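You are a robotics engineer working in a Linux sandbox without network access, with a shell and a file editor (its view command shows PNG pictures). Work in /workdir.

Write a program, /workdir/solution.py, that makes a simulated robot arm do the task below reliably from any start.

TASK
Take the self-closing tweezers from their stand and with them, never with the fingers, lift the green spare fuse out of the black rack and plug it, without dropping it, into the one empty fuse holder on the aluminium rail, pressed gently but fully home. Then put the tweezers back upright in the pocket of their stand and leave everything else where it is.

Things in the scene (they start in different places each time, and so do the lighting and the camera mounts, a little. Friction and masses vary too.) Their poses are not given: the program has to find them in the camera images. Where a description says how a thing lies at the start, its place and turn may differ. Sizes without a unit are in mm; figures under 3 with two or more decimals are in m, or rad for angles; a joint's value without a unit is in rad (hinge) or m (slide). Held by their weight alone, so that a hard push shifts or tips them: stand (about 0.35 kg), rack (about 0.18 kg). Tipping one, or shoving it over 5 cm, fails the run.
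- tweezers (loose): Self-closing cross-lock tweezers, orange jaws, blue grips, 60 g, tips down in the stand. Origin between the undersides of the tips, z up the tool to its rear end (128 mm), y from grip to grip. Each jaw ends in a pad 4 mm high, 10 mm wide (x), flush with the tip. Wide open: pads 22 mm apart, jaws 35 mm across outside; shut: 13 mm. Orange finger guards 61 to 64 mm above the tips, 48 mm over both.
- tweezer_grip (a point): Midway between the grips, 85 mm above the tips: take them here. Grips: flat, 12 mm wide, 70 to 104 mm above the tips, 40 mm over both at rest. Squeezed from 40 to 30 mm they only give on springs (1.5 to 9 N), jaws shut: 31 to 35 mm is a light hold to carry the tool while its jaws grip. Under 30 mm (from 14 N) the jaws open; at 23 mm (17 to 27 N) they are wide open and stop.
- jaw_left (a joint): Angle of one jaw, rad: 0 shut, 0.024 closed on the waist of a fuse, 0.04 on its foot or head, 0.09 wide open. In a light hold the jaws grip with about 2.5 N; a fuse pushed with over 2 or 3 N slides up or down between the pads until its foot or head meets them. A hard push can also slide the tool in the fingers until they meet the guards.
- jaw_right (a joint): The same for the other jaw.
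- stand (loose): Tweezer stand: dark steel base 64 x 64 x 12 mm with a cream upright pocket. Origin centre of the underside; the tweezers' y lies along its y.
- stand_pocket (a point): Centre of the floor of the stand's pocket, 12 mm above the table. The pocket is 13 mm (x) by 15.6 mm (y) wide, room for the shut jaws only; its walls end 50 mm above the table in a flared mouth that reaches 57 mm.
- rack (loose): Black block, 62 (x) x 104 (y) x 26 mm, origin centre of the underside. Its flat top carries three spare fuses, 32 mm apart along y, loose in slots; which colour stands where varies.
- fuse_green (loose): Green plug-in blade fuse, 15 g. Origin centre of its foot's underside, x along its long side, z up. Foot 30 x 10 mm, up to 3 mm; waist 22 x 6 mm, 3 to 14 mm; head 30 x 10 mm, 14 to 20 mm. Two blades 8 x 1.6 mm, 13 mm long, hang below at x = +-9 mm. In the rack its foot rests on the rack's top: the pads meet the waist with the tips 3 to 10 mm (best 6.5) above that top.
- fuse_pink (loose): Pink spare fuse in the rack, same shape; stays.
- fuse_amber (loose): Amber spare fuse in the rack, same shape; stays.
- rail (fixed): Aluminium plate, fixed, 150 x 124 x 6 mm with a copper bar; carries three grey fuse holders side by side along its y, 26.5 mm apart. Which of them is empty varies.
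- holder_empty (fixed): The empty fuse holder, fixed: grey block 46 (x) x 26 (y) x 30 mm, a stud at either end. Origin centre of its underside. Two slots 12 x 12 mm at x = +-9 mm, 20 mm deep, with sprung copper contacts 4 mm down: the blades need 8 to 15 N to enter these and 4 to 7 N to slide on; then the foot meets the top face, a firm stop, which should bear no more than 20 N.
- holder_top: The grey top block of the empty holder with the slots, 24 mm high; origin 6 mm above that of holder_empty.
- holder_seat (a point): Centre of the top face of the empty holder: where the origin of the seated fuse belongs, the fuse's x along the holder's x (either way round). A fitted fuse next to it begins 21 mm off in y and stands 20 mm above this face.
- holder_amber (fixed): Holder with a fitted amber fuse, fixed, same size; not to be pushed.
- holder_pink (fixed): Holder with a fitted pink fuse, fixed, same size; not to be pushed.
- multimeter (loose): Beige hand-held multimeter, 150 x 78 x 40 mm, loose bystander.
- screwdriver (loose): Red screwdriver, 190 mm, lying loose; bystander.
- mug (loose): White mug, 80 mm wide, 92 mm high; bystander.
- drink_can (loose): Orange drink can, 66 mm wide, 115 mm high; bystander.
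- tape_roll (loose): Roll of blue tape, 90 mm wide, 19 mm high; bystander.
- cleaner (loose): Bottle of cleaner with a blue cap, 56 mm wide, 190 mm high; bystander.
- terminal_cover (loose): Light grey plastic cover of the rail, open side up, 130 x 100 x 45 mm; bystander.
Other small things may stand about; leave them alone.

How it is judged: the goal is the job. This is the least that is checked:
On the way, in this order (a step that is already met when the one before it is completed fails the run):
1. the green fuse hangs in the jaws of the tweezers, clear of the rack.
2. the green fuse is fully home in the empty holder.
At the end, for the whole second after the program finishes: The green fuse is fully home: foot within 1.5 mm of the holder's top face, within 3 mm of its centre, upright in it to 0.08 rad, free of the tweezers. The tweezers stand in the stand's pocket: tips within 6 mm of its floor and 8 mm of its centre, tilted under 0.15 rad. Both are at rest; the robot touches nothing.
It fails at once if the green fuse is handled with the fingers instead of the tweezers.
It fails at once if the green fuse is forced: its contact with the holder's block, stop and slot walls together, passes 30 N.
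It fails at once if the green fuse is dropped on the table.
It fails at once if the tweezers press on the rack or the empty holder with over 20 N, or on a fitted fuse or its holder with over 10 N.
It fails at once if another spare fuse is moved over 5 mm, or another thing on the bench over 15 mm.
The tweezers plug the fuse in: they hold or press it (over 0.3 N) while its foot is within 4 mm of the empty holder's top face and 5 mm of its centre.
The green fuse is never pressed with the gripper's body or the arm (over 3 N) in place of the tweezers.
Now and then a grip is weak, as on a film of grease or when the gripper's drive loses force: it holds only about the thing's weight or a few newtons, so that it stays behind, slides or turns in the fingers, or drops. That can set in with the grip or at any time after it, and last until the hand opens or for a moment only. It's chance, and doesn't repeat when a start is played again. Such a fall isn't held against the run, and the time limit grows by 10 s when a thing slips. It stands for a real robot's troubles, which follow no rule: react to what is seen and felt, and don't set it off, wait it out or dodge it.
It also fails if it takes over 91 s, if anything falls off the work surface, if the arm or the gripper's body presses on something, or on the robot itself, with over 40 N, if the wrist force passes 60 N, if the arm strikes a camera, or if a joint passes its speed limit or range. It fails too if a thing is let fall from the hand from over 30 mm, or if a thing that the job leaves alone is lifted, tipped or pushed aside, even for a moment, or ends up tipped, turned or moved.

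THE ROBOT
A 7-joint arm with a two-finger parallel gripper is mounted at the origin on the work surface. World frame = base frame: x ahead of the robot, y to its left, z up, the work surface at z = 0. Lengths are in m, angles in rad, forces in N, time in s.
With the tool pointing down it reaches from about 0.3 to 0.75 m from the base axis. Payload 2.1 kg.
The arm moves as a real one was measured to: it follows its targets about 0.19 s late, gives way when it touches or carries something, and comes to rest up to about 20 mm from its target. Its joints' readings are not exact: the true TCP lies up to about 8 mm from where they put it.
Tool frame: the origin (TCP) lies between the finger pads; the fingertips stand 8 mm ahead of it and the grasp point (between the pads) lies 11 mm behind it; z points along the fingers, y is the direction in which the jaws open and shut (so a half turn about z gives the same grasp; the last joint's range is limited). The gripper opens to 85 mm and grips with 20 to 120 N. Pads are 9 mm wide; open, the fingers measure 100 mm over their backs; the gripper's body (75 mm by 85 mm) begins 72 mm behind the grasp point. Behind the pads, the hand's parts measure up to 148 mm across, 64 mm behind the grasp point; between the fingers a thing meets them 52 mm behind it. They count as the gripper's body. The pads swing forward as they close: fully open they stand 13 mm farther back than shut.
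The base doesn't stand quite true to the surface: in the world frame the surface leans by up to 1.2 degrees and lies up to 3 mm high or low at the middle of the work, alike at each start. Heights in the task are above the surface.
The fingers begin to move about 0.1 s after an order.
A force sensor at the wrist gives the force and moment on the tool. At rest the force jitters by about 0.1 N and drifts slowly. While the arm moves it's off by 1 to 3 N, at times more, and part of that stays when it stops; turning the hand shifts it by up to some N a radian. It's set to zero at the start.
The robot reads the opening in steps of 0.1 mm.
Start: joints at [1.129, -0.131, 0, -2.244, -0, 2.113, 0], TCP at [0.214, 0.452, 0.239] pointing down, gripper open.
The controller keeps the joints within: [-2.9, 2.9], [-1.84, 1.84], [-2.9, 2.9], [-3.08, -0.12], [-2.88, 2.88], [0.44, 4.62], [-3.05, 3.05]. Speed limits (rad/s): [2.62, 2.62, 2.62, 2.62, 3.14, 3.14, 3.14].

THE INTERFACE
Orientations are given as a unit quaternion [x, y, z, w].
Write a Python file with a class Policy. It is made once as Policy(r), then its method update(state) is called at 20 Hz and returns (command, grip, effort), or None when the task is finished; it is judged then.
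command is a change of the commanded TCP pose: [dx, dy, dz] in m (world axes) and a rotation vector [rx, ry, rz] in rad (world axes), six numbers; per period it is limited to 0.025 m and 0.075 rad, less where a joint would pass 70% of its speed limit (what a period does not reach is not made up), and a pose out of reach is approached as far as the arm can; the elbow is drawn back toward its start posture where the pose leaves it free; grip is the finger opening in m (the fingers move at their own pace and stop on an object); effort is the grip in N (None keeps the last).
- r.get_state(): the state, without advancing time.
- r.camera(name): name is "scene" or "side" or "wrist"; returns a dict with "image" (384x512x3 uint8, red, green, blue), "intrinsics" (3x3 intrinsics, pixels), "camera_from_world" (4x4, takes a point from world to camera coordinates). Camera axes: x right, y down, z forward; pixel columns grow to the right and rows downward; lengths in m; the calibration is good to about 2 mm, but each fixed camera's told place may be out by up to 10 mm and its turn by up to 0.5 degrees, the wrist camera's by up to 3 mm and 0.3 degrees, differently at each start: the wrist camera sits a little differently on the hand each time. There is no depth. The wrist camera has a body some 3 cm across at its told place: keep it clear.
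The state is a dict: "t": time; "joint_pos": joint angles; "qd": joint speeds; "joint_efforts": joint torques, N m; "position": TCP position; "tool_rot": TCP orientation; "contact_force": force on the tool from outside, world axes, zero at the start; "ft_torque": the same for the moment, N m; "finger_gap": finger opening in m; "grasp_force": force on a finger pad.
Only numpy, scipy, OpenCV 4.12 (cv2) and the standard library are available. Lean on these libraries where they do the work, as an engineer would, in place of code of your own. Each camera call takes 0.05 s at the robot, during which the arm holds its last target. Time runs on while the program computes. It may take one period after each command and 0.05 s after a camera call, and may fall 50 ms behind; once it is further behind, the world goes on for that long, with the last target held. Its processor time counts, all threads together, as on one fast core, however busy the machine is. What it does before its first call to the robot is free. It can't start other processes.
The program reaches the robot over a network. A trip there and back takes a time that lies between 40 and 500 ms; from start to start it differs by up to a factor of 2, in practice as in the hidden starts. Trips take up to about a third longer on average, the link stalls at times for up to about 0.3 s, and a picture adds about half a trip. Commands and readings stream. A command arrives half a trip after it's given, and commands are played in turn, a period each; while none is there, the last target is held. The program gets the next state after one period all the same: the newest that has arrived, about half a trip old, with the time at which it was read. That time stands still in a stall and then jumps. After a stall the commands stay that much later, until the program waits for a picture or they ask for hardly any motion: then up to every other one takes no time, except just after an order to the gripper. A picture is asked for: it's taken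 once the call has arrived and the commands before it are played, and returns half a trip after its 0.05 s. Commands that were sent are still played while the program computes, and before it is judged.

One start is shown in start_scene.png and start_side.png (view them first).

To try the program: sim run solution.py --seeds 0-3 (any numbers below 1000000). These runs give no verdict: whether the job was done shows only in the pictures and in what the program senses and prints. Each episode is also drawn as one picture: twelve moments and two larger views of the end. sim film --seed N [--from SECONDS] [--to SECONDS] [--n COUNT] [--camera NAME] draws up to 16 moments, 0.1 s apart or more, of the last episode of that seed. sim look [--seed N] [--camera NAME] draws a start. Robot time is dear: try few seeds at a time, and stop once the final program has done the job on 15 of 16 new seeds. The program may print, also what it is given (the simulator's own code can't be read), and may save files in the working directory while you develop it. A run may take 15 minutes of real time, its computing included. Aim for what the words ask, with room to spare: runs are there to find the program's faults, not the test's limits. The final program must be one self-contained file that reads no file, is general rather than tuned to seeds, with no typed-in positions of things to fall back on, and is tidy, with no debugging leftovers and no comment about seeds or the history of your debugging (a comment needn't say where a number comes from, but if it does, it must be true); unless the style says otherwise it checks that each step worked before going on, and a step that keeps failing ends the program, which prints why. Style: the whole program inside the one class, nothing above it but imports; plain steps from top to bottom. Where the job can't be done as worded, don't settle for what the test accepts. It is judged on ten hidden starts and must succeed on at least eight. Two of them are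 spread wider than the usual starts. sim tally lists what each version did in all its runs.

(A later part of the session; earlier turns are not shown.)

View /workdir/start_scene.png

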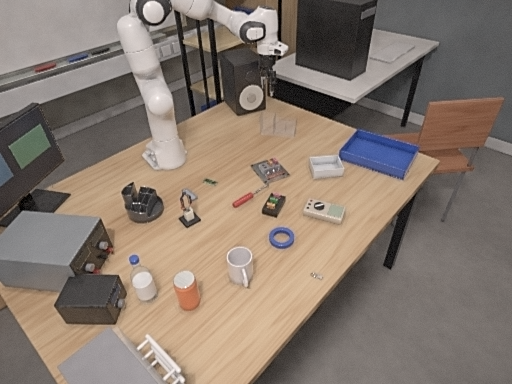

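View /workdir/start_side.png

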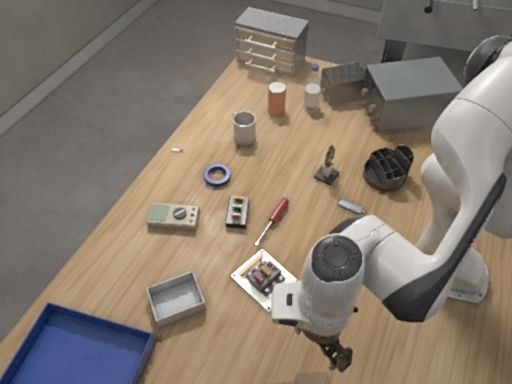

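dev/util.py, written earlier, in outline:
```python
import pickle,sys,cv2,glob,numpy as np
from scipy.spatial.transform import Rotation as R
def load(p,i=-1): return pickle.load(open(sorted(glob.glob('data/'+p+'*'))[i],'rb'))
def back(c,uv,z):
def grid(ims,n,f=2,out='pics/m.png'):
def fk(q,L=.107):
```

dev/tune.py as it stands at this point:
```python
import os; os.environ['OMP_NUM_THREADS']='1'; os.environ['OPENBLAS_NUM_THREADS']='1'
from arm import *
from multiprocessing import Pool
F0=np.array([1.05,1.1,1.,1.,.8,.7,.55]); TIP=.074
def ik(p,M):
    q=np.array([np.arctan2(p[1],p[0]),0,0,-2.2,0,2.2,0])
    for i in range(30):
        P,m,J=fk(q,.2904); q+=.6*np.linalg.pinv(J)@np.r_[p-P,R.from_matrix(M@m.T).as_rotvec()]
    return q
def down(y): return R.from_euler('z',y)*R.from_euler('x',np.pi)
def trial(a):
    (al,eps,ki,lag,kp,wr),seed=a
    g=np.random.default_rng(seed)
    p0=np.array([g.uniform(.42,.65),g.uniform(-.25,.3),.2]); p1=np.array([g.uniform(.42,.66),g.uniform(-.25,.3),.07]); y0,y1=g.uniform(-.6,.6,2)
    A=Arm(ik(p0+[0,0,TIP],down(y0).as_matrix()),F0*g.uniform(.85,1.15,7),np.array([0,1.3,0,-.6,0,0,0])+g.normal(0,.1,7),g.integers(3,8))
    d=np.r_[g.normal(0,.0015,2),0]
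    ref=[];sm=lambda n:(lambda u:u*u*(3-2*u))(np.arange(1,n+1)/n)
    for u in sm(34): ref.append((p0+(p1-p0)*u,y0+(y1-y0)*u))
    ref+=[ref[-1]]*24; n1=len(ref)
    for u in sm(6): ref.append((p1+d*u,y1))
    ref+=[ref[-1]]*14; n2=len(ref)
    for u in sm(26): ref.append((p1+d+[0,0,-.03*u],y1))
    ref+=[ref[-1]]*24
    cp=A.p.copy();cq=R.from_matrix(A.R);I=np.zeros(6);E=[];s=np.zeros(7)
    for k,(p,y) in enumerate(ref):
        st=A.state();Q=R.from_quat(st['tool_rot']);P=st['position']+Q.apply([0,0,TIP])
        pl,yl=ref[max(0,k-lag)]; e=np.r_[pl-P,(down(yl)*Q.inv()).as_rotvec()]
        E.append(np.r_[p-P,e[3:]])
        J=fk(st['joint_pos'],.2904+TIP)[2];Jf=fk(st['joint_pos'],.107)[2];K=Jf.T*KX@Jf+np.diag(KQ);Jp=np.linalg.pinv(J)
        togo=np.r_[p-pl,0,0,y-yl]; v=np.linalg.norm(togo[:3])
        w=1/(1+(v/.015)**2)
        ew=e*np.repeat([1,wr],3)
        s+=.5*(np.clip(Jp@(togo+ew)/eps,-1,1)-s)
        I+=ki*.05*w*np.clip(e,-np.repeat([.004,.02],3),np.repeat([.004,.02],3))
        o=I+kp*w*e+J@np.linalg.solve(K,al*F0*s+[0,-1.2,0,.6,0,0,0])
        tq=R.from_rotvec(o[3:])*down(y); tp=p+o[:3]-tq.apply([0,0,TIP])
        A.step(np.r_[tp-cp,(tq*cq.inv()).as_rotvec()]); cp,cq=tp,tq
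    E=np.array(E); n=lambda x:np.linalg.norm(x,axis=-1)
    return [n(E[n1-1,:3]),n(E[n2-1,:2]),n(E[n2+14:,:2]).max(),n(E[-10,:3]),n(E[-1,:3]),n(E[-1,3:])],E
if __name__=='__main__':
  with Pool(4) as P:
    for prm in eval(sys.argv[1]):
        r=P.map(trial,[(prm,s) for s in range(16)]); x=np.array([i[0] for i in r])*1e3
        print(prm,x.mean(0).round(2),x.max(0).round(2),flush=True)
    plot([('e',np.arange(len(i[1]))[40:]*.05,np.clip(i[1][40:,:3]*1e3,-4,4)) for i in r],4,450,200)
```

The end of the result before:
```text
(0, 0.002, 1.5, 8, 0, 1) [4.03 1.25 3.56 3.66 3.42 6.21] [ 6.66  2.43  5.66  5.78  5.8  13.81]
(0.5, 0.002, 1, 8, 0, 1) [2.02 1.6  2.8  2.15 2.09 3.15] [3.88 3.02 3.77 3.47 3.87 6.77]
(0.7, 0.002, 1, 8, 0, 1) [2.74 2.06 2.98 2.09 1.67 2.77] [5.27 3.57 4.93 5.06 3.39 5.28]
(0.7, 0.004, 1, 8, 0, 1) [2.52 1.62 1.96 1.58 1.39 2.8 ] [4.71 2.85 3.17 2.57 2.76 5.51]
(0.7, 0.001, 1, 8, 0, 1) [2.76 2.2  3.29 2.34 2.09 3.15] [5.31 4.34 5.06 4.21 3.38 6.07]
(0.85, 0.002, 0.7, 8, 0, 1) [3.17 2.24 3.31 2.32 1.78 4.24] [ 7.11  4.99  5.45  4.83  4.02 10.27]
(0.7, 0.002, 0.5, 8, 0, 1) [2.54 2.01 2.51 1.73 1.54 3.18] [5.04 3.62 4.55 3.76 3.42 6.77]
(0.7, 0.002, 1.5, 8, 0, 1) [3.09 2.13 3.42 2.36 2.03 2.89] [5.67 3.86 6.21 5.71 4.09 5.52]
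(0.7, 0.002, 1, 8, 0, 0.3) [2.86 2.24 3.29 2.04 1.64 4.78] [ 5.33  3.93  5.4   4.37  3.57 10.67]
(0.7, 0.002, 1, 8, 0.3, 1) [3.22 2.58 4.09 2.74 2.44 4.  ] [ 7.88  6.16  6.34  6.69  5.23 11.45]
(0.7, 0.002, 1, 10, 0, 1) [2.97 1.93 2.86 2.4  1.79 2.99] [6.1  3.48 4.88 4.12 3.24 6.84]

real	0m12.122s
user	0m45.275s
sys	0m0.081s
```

```bash
cd /workdir; python3 dev/tune.py "[(.7,.004,1,8,0,1)]"
```

View /workdir/pics/p.png

```text
(0.7, 0.004, 1, 8, 0, 1) [2.52 1.62 1.96 1.58 1.39 2.8 ] [4.71 2.85 3.17 2.57 2.76 5.51]
```

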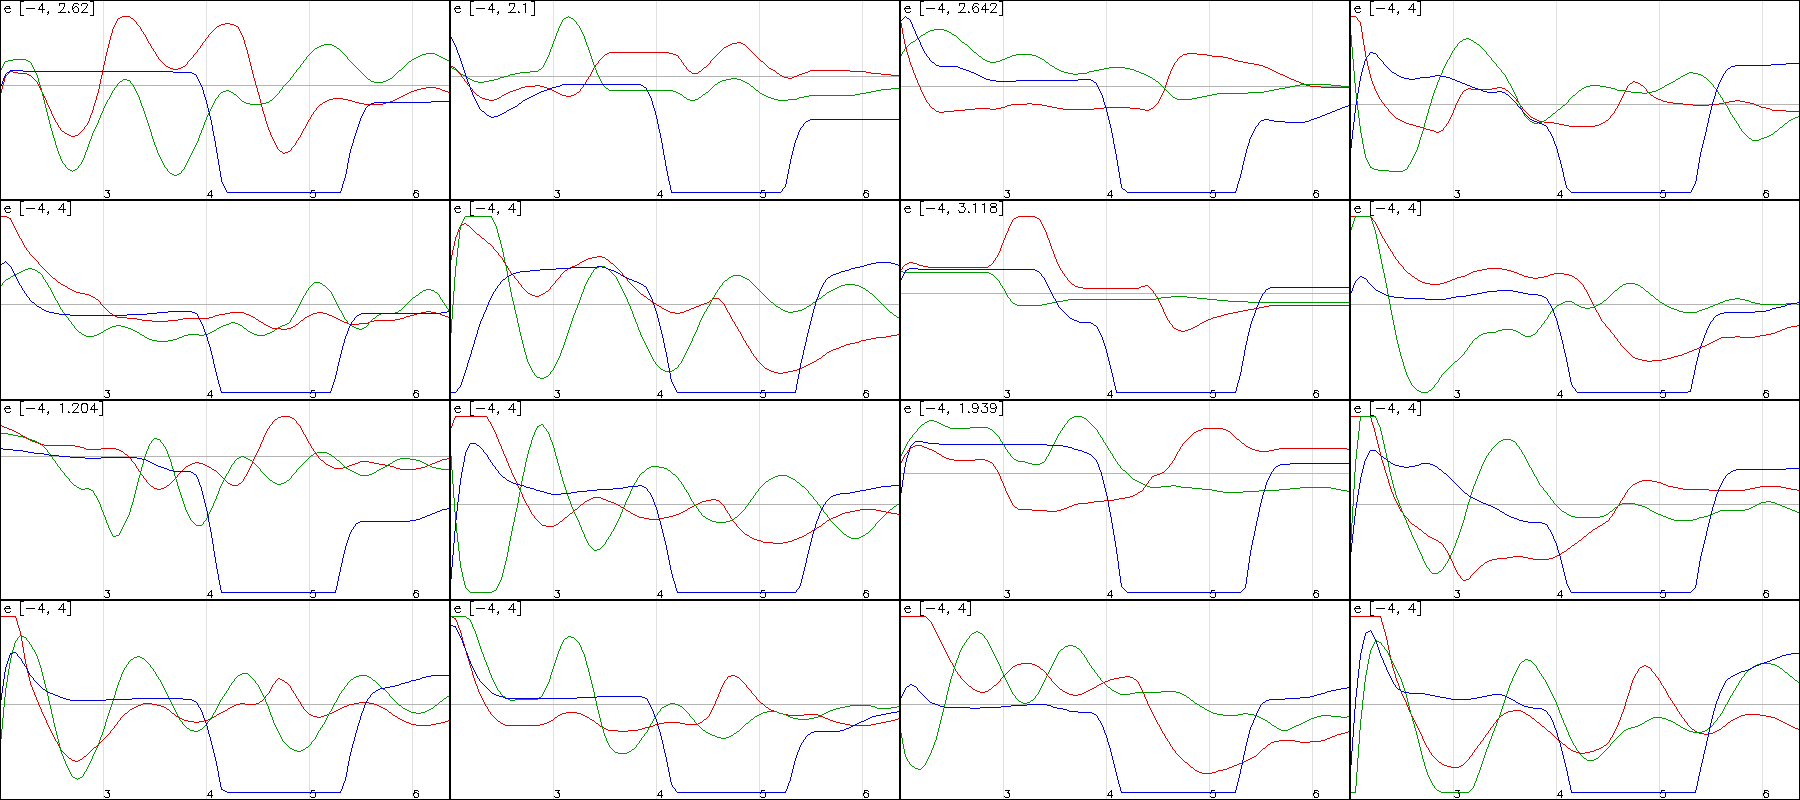

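```bash
cd /workdir; python3 - <<'E'
s=open('dev/tune.py').read()
a=s.index("        pl,yl=ref"); b=s.index("        tq=R.from")
s=s[:a]+'''        past=[ref[max(0,k-l)] for l in range(5,lag)]
        pl,yl=min(past,key=lambda r:np.linalg.norm(r[0]-P)); e=np.r_[pl-P,(down(yl)*Q.inv()).as_rotvec()]
        E.append(np.r_[p-P,e[3:]])
        J=fk(st['joint_pos'],.2904+TIP)[2];Jf=fk(st['joint_pos'],.107)[2];K=Jf.T*KX@Jf+np.diag(KQ);Jp=np.linalg.pinv(J)
        togo=np.r_[p-pl,0,0,y-yl]; v=np.linalg.norm(togo[:3])
        w=1/(1+(v/.015)**2)
        ew=e*np.repeat([1,wr],3)
        drift=(st['qd']-Jp@J@st['qd'])*nd
        s+=sf*(np.clip((Jp@(togo+ew)+drift)/eps,-1,1)-s)
        I+=ki*.05*w*np.clip(e,-np.repeat([.004,.02],3),np.repeat([.004,.02],3))*np.repeat([1,kr],3)
        o=I+J@np.linalg.solve(K,al*F0*s+[0,-1.2,0,.6,0,0,0])
'''+s[b:]
s=s.replace("(al,eps,ki,lag,kp,wr),seed","(al,eps,ki,lag,nd,wr,sf,kr),seed")
open('dev/tune.py','w').write(s)
E
cat > dev/opt.py <<'E'
from tune import *
g=np.random.default_rng(0)
lo=np.array([.3,.001,.2,7,0,0,.1,0]);hi=np.array([1.05,.012,2,16,2,1.5,1,1.5])
mu=np.array([.8,.004,.8,12,.5,.7,.5,.6]);sd=(hi-lo)*.22
with Pool(4) as P:
  for it in range(7):
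    X=np.clip(mu+sd*g.normal(size=(24,8)),lo,hi);X[0]=mu;C=[]
    for x in X:
        prm=list(x);prm[3]=int(round(x[3]))
        r=np.array([i[0] for i in P.map(trial,[(prm,s) for s in range(it*16,it*16+16)])])*1e3
        C.append(np.sqrt((r**2).mean(0))@[.3,1,1.5,1,1,.1])
        if len(C)==1: print(x,r.mean(0).round(2),r.max(0).round(2),flush=True)
    b=X[np.argsort(C)[:6]];mu=b.mean(0);sd=.5*sd+.5*b.std(0)
print(mu,sd)
E
time python3 dev/opt.py
```

```text
[ 0.8    0.004  0.8   12.     0.5    0.7    0.5    0.6  ] [2.05 1.29 1.36 1.25 1.07 3.27] [3.8  2.02 2.36 1.93 1.5  5.57]
[ 0.8484  0.0034  0.3804 10.9897  0.5719  0.8316  0.5115  0.4822] [1.3  1.04 0.85 0.82 0.8  3.4 ] [3.72 3.44 1.54 1.61 1.11 5.29]
[ 0.8552  0.0026  0.3357 11.2941  0.7535  0.6854  0.5317  0.4998] [1.44 1.11 0.84 0.77 0.7  3.36] [2.85 2.07 1.63 1.43 1.22 6.89]
[ 0.9259  0.0021  0.2669 11.391   0.9358  0.5613  0.653   0.3912] [1.04 0.82 0.93 0.69 0.68 2.65] [2.18 2.12 1.65 1.12 1.01 4.54]
[ 0.9439  0.002   0.2933 11.4684  0.9613  0.5368  0.5792  0.3882] [1.18 0.84 0.92 0.81 0.76 2.84] [2.72 1.78 1.5  1.14 1.35 6.43]
[ 0.9172  0.0021  0.3178 11.3226  0.9237  0.5674  0.5672  0.3777] [1.11 0.7  0.9  0.86 0.77 3.41] [2.36 1.26 1.52 1.23 1.17 6.07]
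[ 0.919   0.0019  0.327  11.2832  0.9242  0.6331  0.6382  0.4386] [1.37 0.73 0.91 0.88 0.83 2.59] [4.74 1.31 1.58 1.56 1.29 5.51]
[ 0.9115  0.0021  0.4203 11.5208  0.9344  0.5527  0.6551  0.4884] [0.025  0.0005 0.0569 0.5444 0.1389 0.0821 0.1209 0.1283]

real	2m56.868s
user	11m19.934s
sys	0m0.561s
```

```bash
cd /workdir; python3 -c "
import sys;sys.path.insert(0,'dev')
from util import *
log,p=load('p2')
a=p[7][1]['image'][60:290,170:290]; b=p[6][1]['image'][120:250,170:290]; c=p[6][1]['image'][235:335,40:160]
d=p[2][1]['image'][50:280,90:320]
grid([np.hstack([a,np.vstack([b,c])])],1,7)
grid([d],1,6,'pics/m2.png')
"
```

View /workdir/pics/m.png

View /workdir/pics/m2.png

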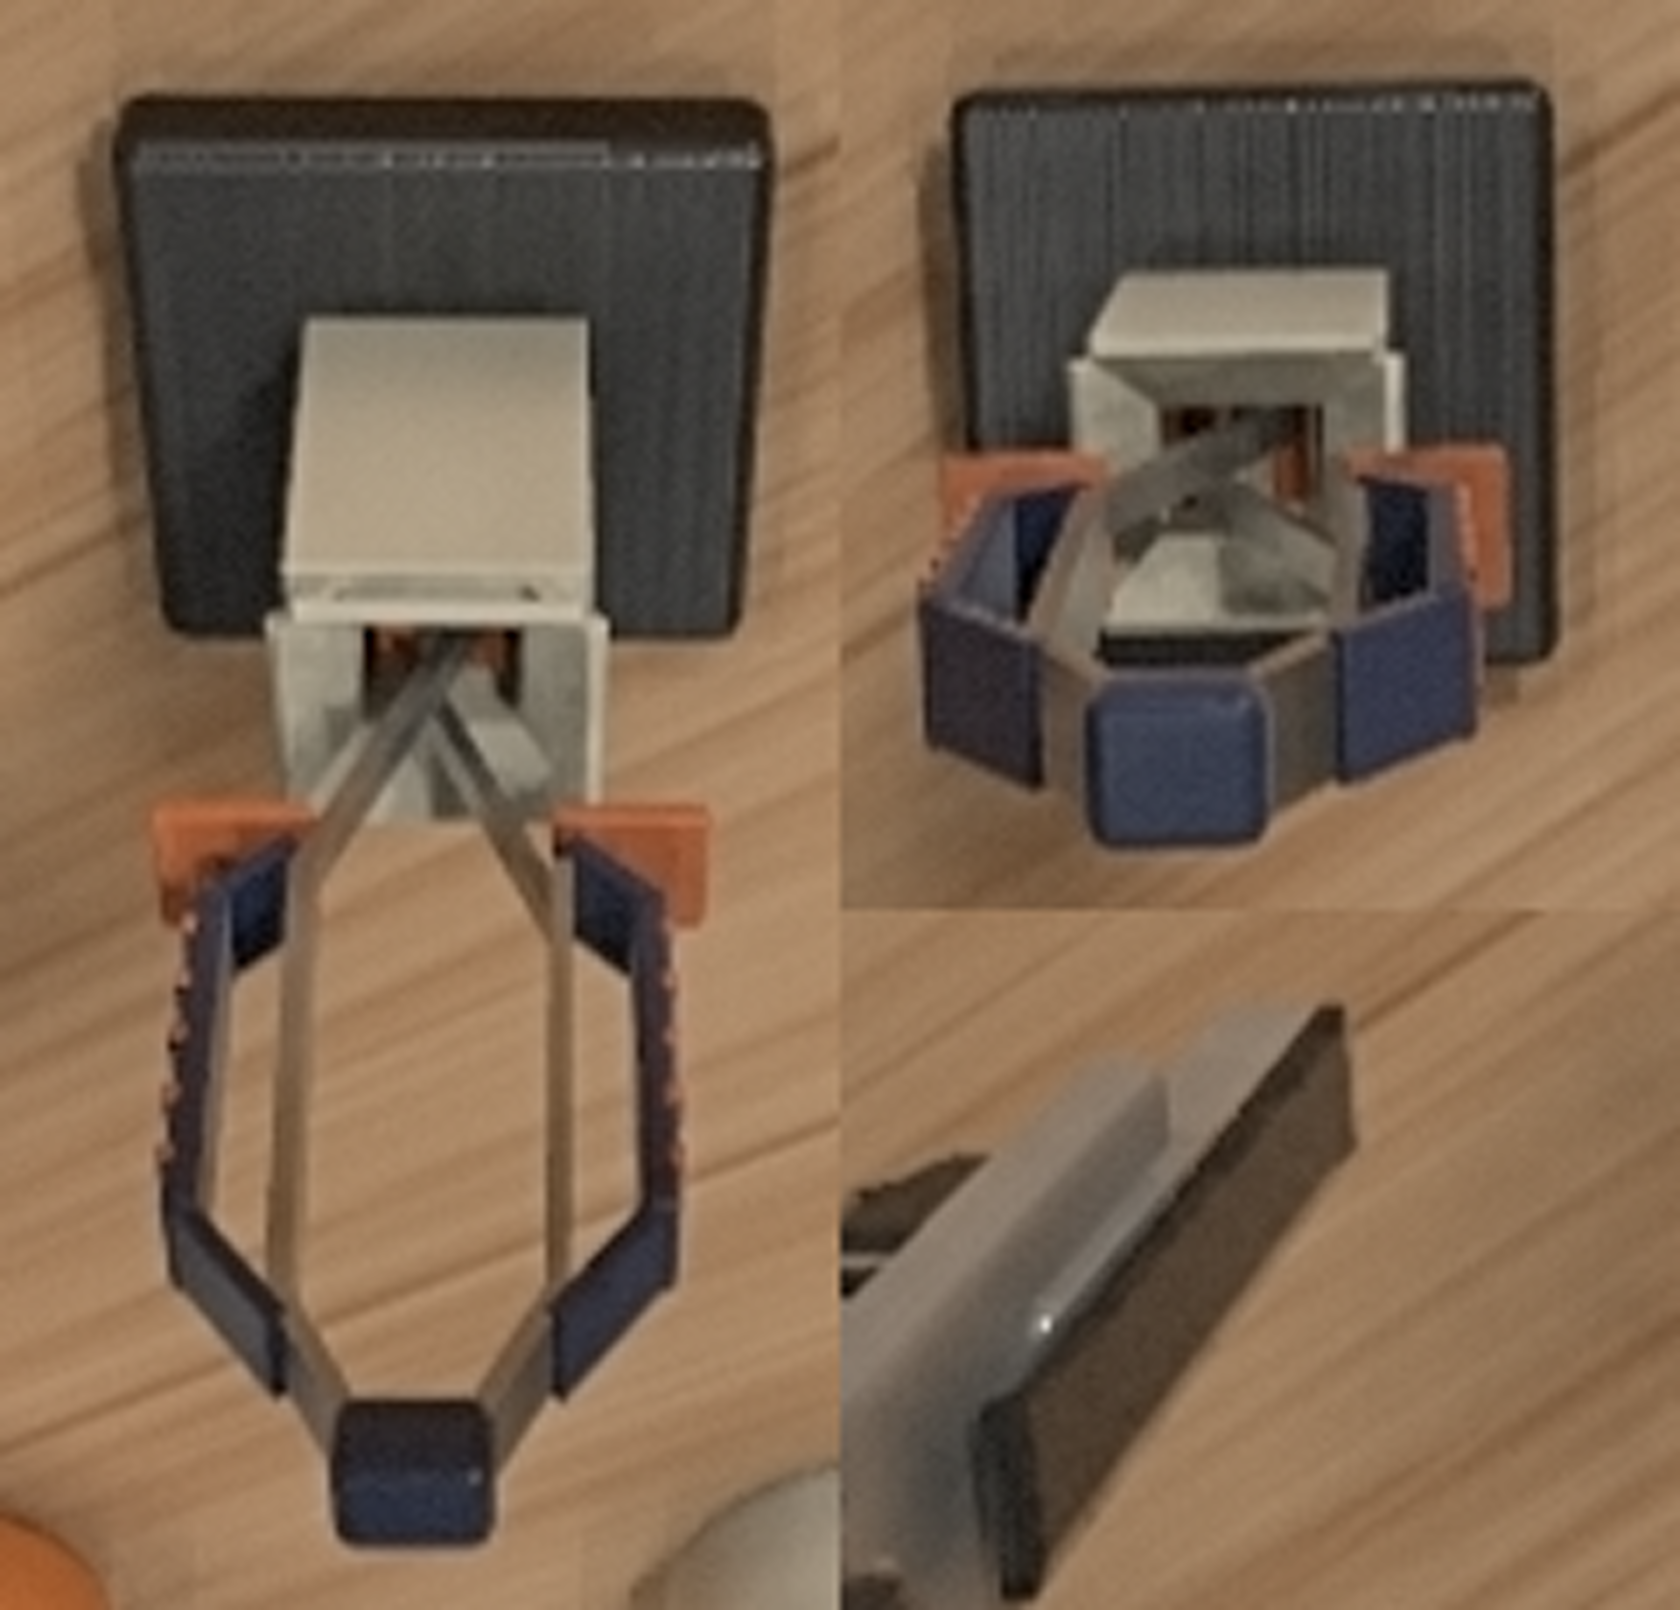

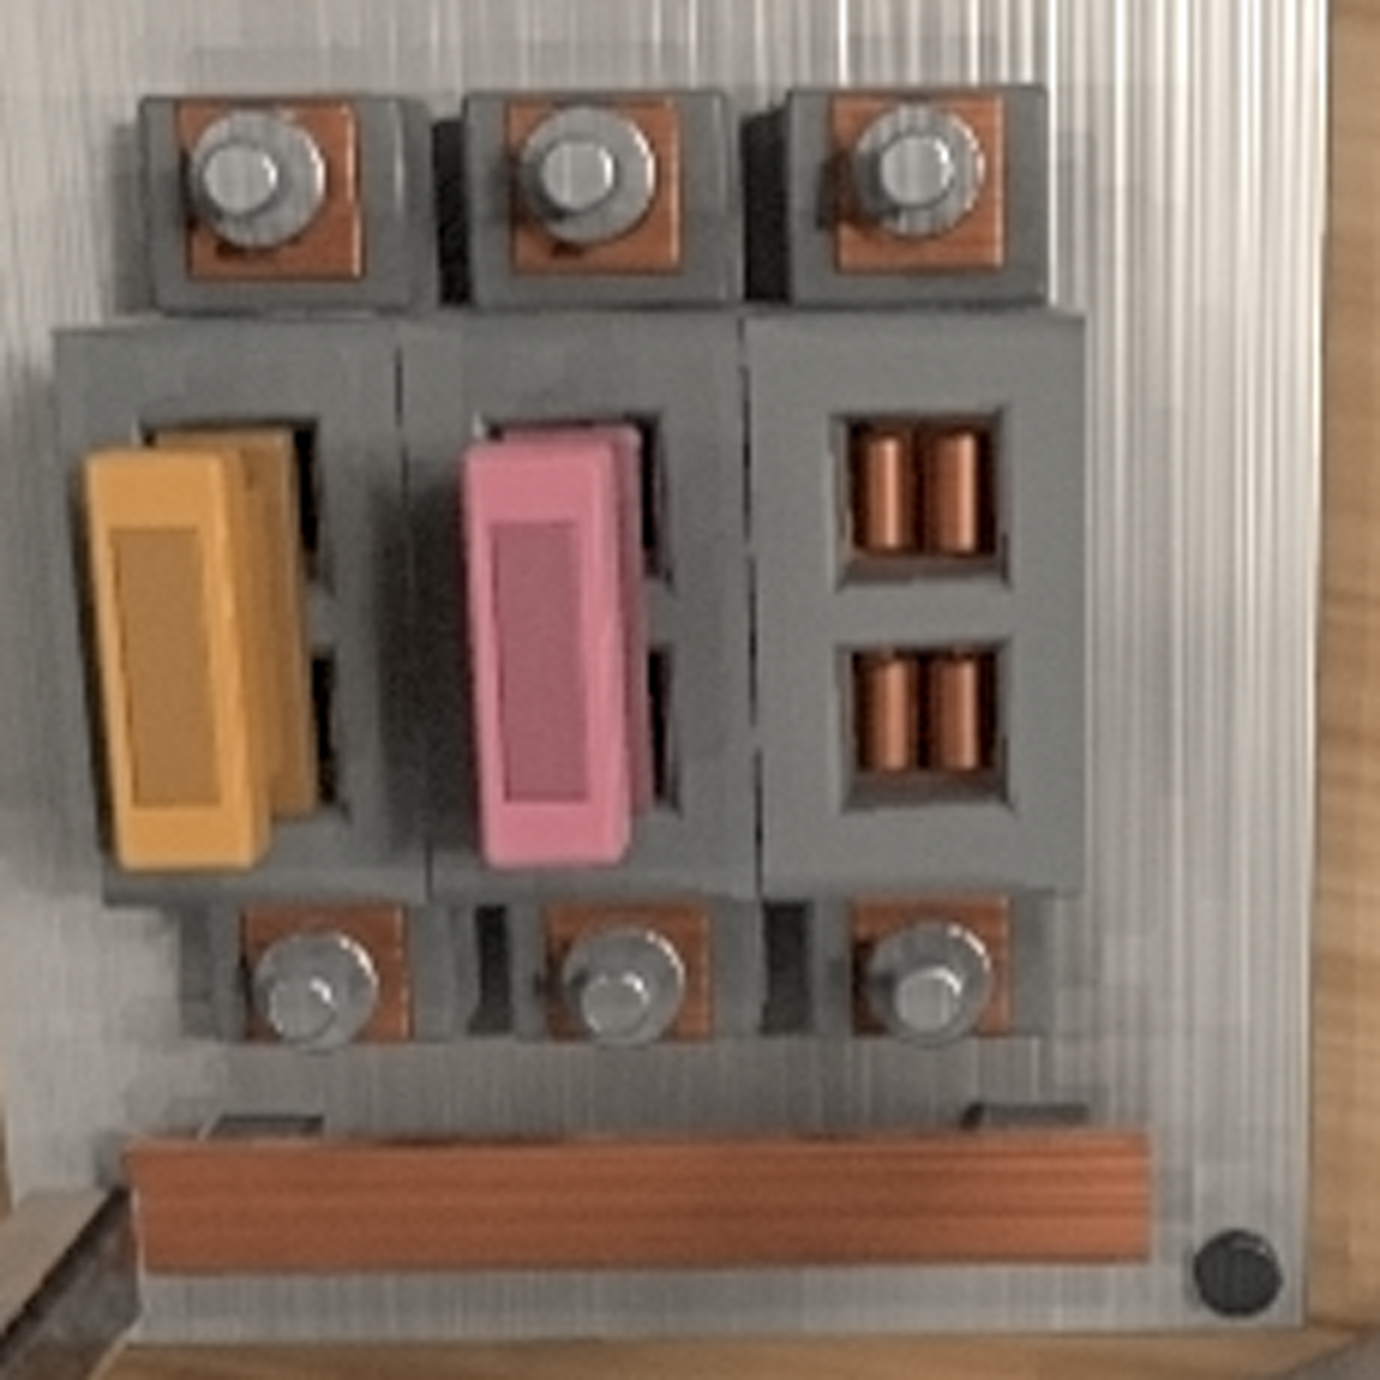

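```bash
cd /workdir; cat dev/base.txt - > dev/probe3.py <<'E'
    name='p3'
    def run(s):
        s.snap()
        for y,n in ((.33,26),(.13,16),(-.07,16),(-.27,16)):
            yield from s.go([.47,y,.36],s.down(0),n,4); s.snap()
        print([round(p[2]['t'],3) for p in s.pics])
E
time sim run dev/probe3.py --seeds 1-8; python3 -c "
import sys;sys.path.insert(0,'dev')
from util import *
I=[];F=[]
for i in range(8):
  log,p=load('p3',i); I+=[c['image'] for n,c,s in p[1:]]; F.append(p[0][1]['image'][220:,:])
  c,st=p[0][1:]
  T=np.eye(4);T[:3,:3]=R.from_quat(st['tool_rot']).as_matrix();T[:3,3]=st['position'];M=np.linalg.inv(c['camera_from_world']@T)
  print(M[:3,3],R.from_matrix(M[:3,:3]).as_euler('xyz'),c['intrinsics'][[0,0,1],[0,2,2]],st['finger_gap'])
grid(I[:16],4,1);grid(I[16:],4,1,'pics/m2.png');grid(F,2,2,'pics/m3.png')
"
```

View /workdir/pics/m.png

View /workdir/pics/m3.png

```text
seed 1: ran (7.08 s)
  peaks (forces smoothed over 0.04 s; joint_speed as a share of its limit): {'wrist_N': 3.04, 'joint_speed': 0.3}
  printed:
    [0.175, 1.95, 3.192, 4.45, 5.725]
seed 2: ran (7.1 s)
  peaks (forces smoothed over 0.04 s; joint_speed as a share of its limit): {'wrist_N': 3.15, 'joint_speed': 0.31}
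  printed:
    [0.175, 1.933, 3.183, 4.475, 5.733]
seed 3: ran (6.87 s)
  peaks (forces smoothed over 0.04 s; joint_speed as a share of its limit): {'wrist_N': 3.15, 'joint_speed': 0.31}
  printed:
    [0.15, 1.875, 3.075, 4.3, 5.517]
seed 4: ran (7.07 s)
  peaks (forces smoothed over 0.04 s; joint_speed as a share of its limit): {'wrist_N': 3.14, 'joint_speed': 0.3}
  printed:
    [0.142, 1.867, 3.092, 4.492, 5.717]
seed 5: ran (7.1 s)
  peaks (forces smoothed over 0.04 s; joint_speed as a share of its limit): {'wrist_N': 2.99, 'joint_speed': 0.31}
  printed:
    [0.175, 1.925, 3.175, 4.5, 5.733]
seed 6: ran (7.22 s)
  peaks (forces smoothed over 0.04 s; joint_speed as a share of its limit): {'wrist_N': 3.63, 'joint_speed': 0.3}
  printed:
    [0.167, 2.108, 3.358, 4.617, 5.867]
seed 7: ran (7.31 s)
  peaks (forces smoothed over 0.04 s; joint_speed as a share of its limit): {'wrist_N': 3.08, 'joint_speed': 0.31}
  printed:
    [0.2, 2.067, 3.35, 4.642, 5.942]
seed 8: ran (7.52 s)
  peaks (forces smoothed over 0.04 s; joint_speed as a share of its limit): {'wrist_N': 3.17, 'joint_speed': 0.31}
  printed:
    [0.208, 2.042, 3.542, 4.842, 6.133]
seed 1 drawn, picture: /workdir/pics/film_10_1.png
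seed 2 drawn, picture: /workdir/pics/film_10_2.png
seed 3 drawn, picture: /workdir/pics/film_10_3.png
seed 4 drawn, picture: /workdir/pics/film_10_4.png
seed 5 drawn, picture: /workdir/pics/film_10_5.png
seed 6 drawn, picture: /workdir/pics/film_10_6.png
seed 7 drawn, picture: /workdir/pics/film_10_7.png
seed 8 drawn, picture: /workdir/pics/film_10_8.png
8 run
[-0.0666 -0.0132 -0.1637] [-0.2409  0.0006 -1.571 ] [429.7237 252.3869 183.1334] 0.08538699999999999
[-0.0666 -0.0132 -0.1637] [-0.2409  0.0006 -1.571 ] [429.7237 252.3869 183.1334] 0.08538699999999999
[-0.0666 -0.0132 -0.1637] [-0.2409  0.0006 -1.5711] [429.7237 252.3869 183.1334] 0.08538699999999999
[-0.0666 -0.0132 -0.1637] [-0.2409  0.0006 -1.5711] [429.7237 252.3869 183.1334] 0.08538699999999999
[-0.0666 -0.0132 -0.1637] [-0.2409  0.0006 -1.5711] [429.7237 252.3869 183.1334] 0.08538699999999999
[-0.0666 -0.0132 -0.1637] [-0.2409  0.0006 -1.571 ] [429.7237 252.3869 183.1334] 0.08538699999999999
[-0.0666 -0.0132 -0.1637] [-0.2409  0.0006 -1.5711] [429.7237 252.3869 183.1334] 0.08538699999999999
[-0.0666 -0.0132 -0.1637] [-0.2409  0.0006 -1.5711] [429.7237 252.3869 183.1334] 0.08538699999999999

real	0m24.521s
user	0m0.022s
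sys	0m0.010s
```

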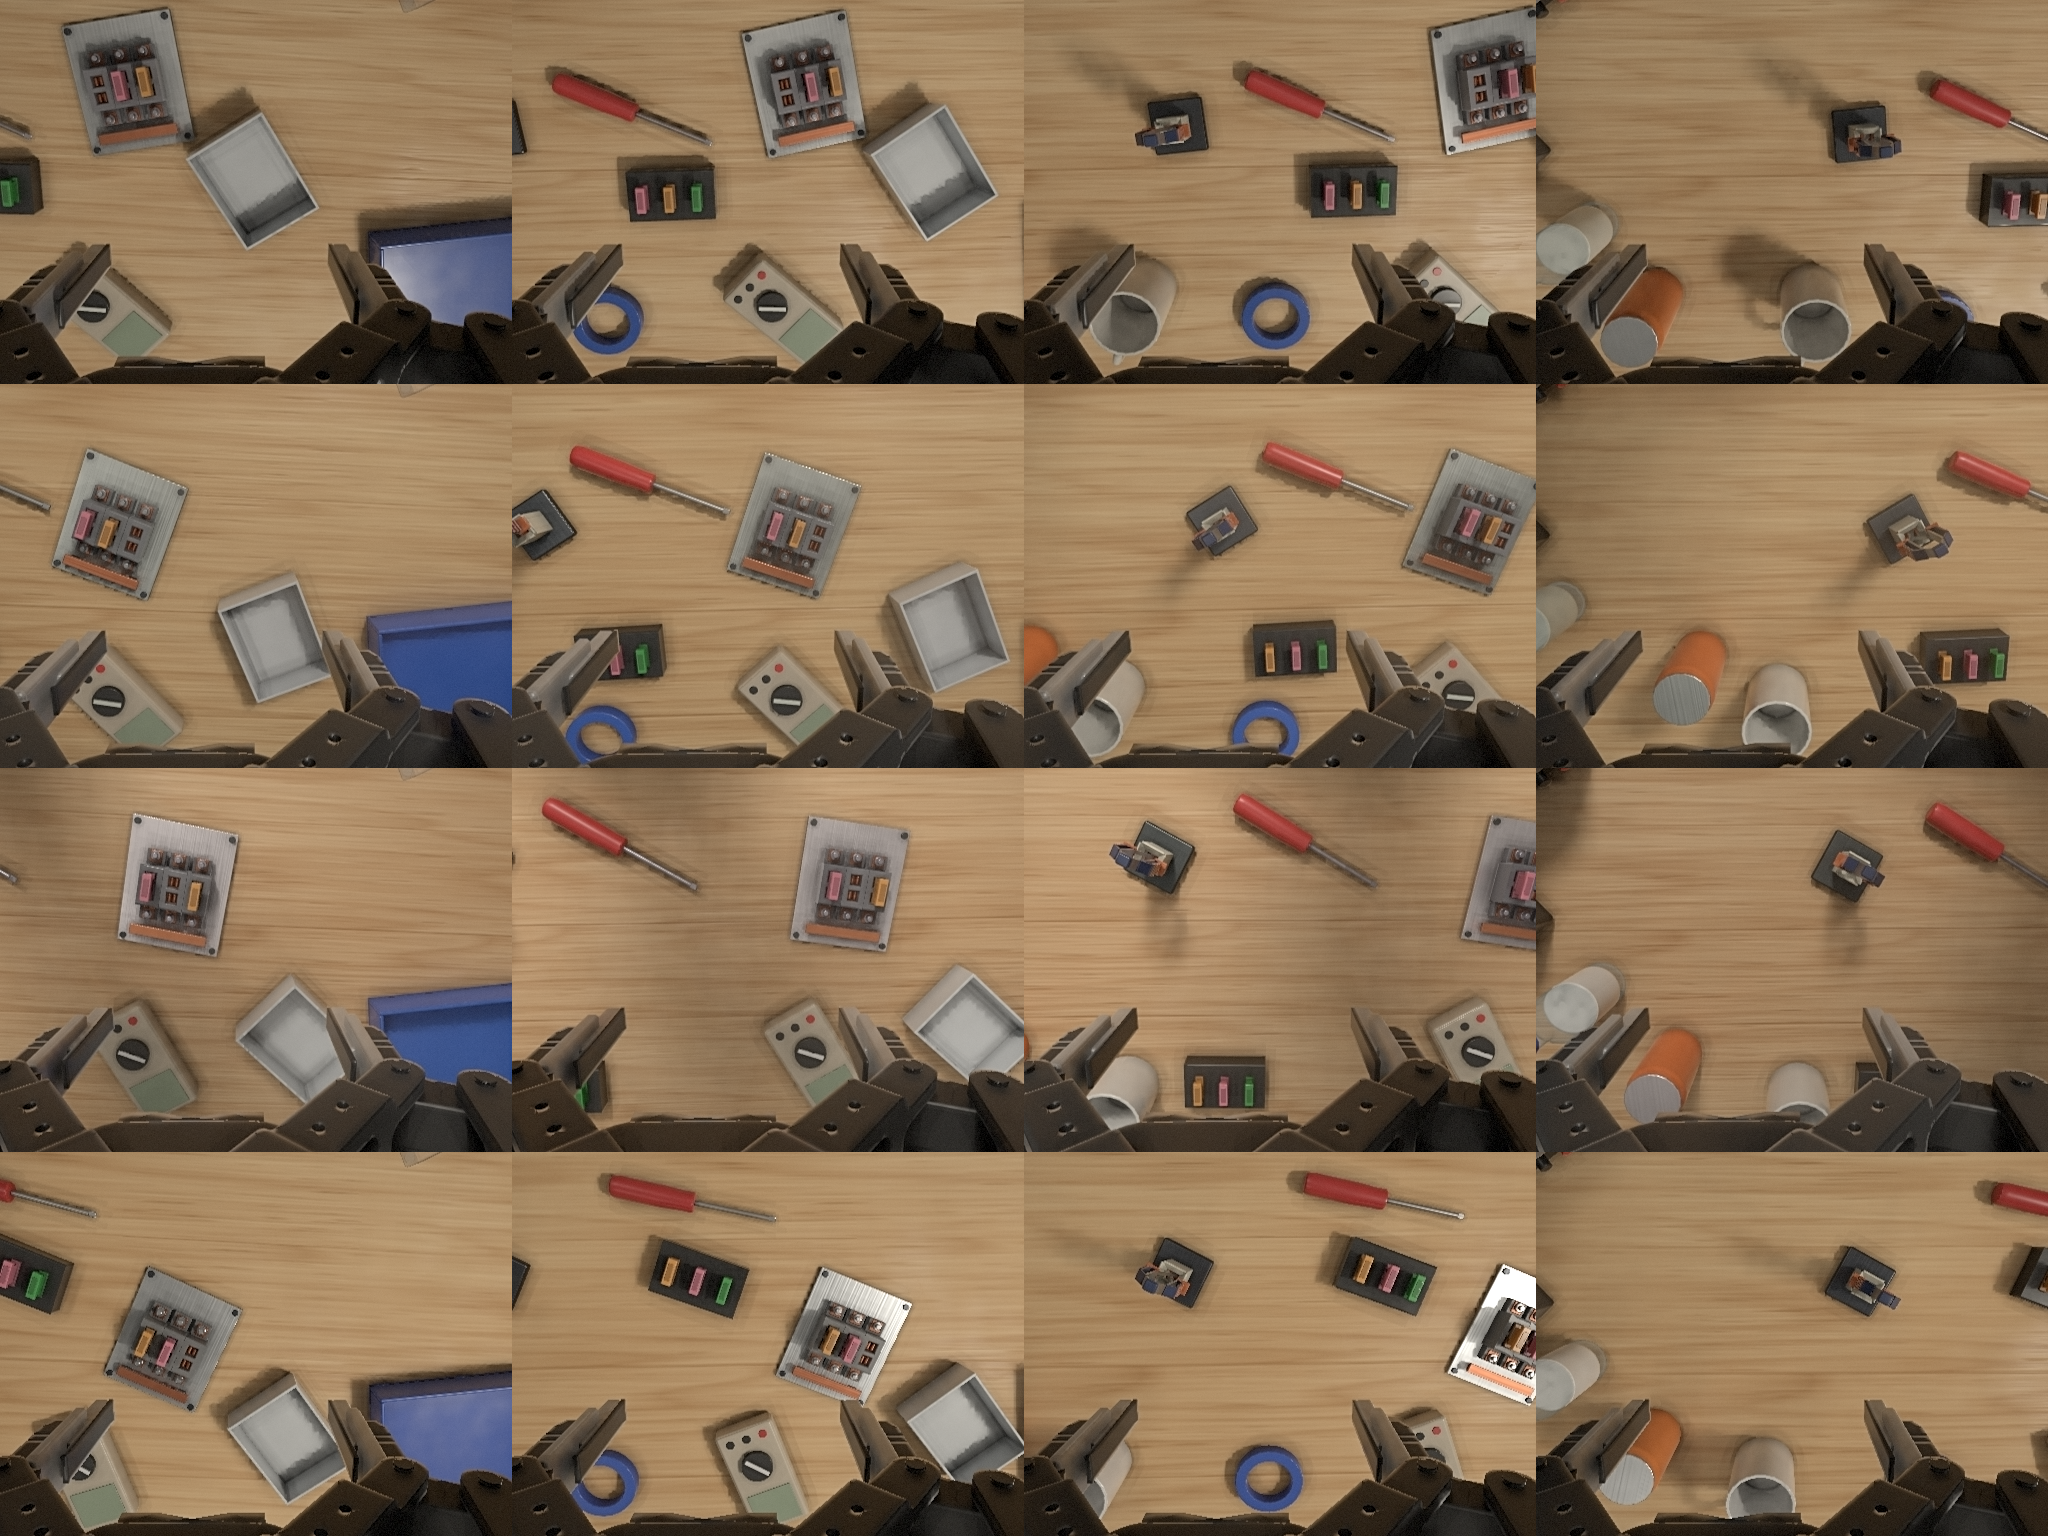

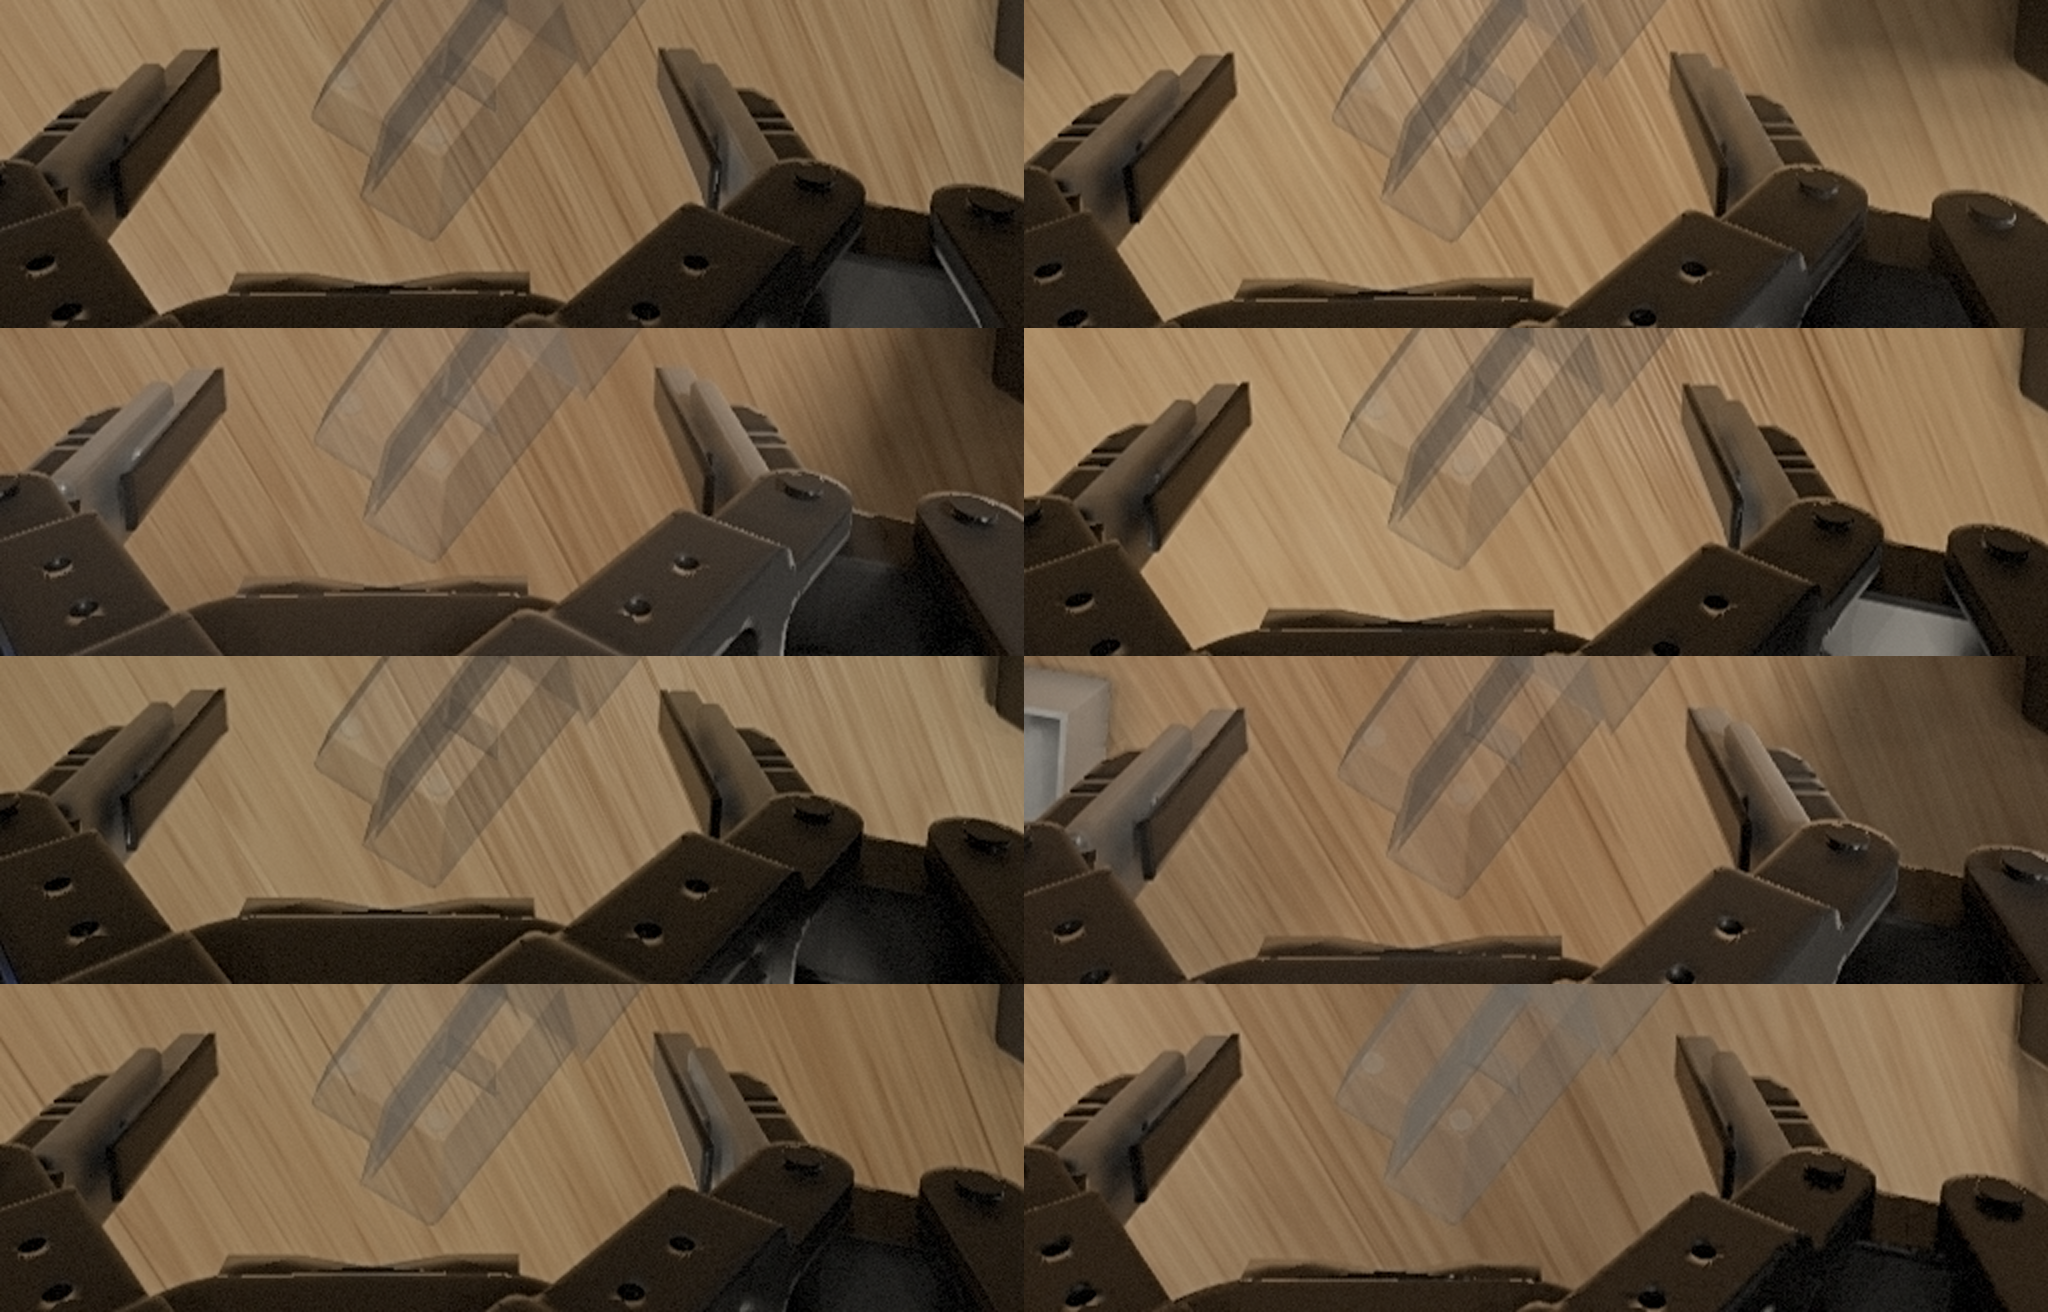

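```bash
cd /workdir; python3 -c "
import sys;sys.path.insert(0,'dev')
from util import *
log,p=load('p2')
def tri(obs):
  A=[];b=[]
  for i,uv in obs:
    P=p[i][1]['intrinsics']@p[i][1]['camera_from_world'][:3]
    for k in (0,1): r=P[k]-uv[k]*P[2]; A.append(r[:3]); b.append(-r[3])
  return np.linalg.lstsq(np.array(A),np.array(b),rcond=None)[0]
L=lambda x,y:(7,((x+.5)/7-.5+170,(y+.5)/7-.5+60)); Rr=lambda x,y:(6,((x+.5-840)/7-.5+170,(y+.5)/7-.5+120))
pts=dict(b1=[L(120,150),Rr(955,98)],b2=[L(772,155),Rr(1550,88)],pk1=[L(306,318),Rr(1120,275)],pk2=[L(586,320),Rr(1387,268)],pt1=[L(282,578),Rr(1088,350)],pt2=[L(594,578),Rr(1386,343)],f1=[L(266,618),Rr(1068,360)],f2=[L(607,616),Rr(1404,355)],
g1=[L(153,812),Rr(943,455)],g2=[L(708,812),Rr(1506,448)],g2f=[L(708,925),Rr(1510,606)],g1i=[L(316,812),Rr(1104,455)],cap1=[L(332,1470),Rr(1088,688)],cap2=[L(494,1470),Rr(1266,684)],cap3=[L(494,1548),Rr(1268,845)],
s1=[L(162,1205),Rr(920,597)],s1f=[L(172,1280),Rr(926,745)],s1t=[L(280,1400),Rr(1036,790)],s2=[L(680,1210),Rr(1474,588)],s2t=[L(557,1402),Rr(1340,782)])
X={k:tri(v) for k,v in pts.items()}
ey=X['b2']-X['b1'];ey[2]=0;ey/=np.linalg.norm(ey);ex=np.cross(ey,[0,0,1]);o=(X['b1']+X['b2'])/2+ex*.032;o[2]-=.012;print(o,np.degrees(np.arctan2(ex[1],ex[0])))
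for k,v in X.items(): print(k,(np.array([ex,ey,[0,0,1]])@(v-o)*1e3).round(1))
print()
c=p[2][1];M=lambda x,y:((x+.5)/6-.5+90,(y+.5)/6-.5+50)
a=back(c,M(57,328),.036);b=back(c,M(1084,316),.036);d=back(c,M(1082,890),.036);print(np.linalg.norm(a-b),np.linalg.norm(b-d))
ey=(b-a)/np.linalg.norm(b-a);ex=np.cross(ey,[0,0,1]);o=(a+d)/2;print(o,np.degrees(np.arctan2(ex[1],ex[0])))
for k,uv,z in [('tab',M(835,96),.022),('tab',M(1001,266),.022),('tab',M(1010,1038),.022),('bar',M(126,1155),.018),('bar',M(1150,1262),.018),('screw',M(1237,1273),.008),('screw',((1622-1024)/2,8),.008),('screw',((1180-1024)/2,10),.008),('plate',M(1305,1325),.006),('con',M(865,434),.031),('con',M(976,552),.031),('con',M(976,770),.031),('stud',M(916,172),.025),('slot',M(835,412),.036),('slot',M(1015,808),.036)]:
  print(k,(np.array([ex,ey])@(back(c,uv,z)-o)*1e3).round(1))
print(back(p[1][1],(607/2,163/2),.006)-o)
"
```

```text
[ 0.4831 -0.1701 -0.0025] -32.90636148179922
b1 [-32.  -31.2  12.3]
b2 [-32.   31.2  11.7]
pk1 [-13.1 -14.5  13.1]
pk2 [-13.4  13.7  13.3]
pt1 [-12.9 -14.1  51.9]
pt2 [-13.1  14.   51.7]
f1 [-13.1 -15.2  57.6]
f2 [-12.9  15.4  56.6]
g1 [ -9.3 -23.8  78.3]
g2 [-8.9 24.1 77.3]
g2f [ 4.8 24.5 78.1]
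g1i [ -9.  -10.   77.9]
cap1 [ -9.3  -4.8 143.5]
cap2 [ -9.4   6.7 143.5]
cap3 [  1.5   6.5 143.5]
s1 [ -8.7 -19.2 119.8]
s1f [  2.8 -19.6 118.7]
s1t [  2.2 -10.2 130.2]
s2 [ -8.8  20.5 119.9]
s2t [  1.9  11.  130.5]

0.07723760229672537 0.044568814918844714
[0.4223 0.3285 0.036 ] 11.093937650595455
tab [-38.7  19.6]
tab [-25.4  32.5]
tab [39.5 32.6]
bar [ 51.3 -46.2]
bar [62.1 44.9]
screw [67.7 53.5]
screw [-65.6  53.5]
screw [-66.3 -54.7]
plate [74.  60.2]
con [-13.2  21.9]
con [-3.9 30.4]
con [13.7 30.1]
stud [-32.8  26. ]
slot [-15.4  20. ]
slot [15.6 33.3]
[-0.0826  0.0451 -0.03  ]
```

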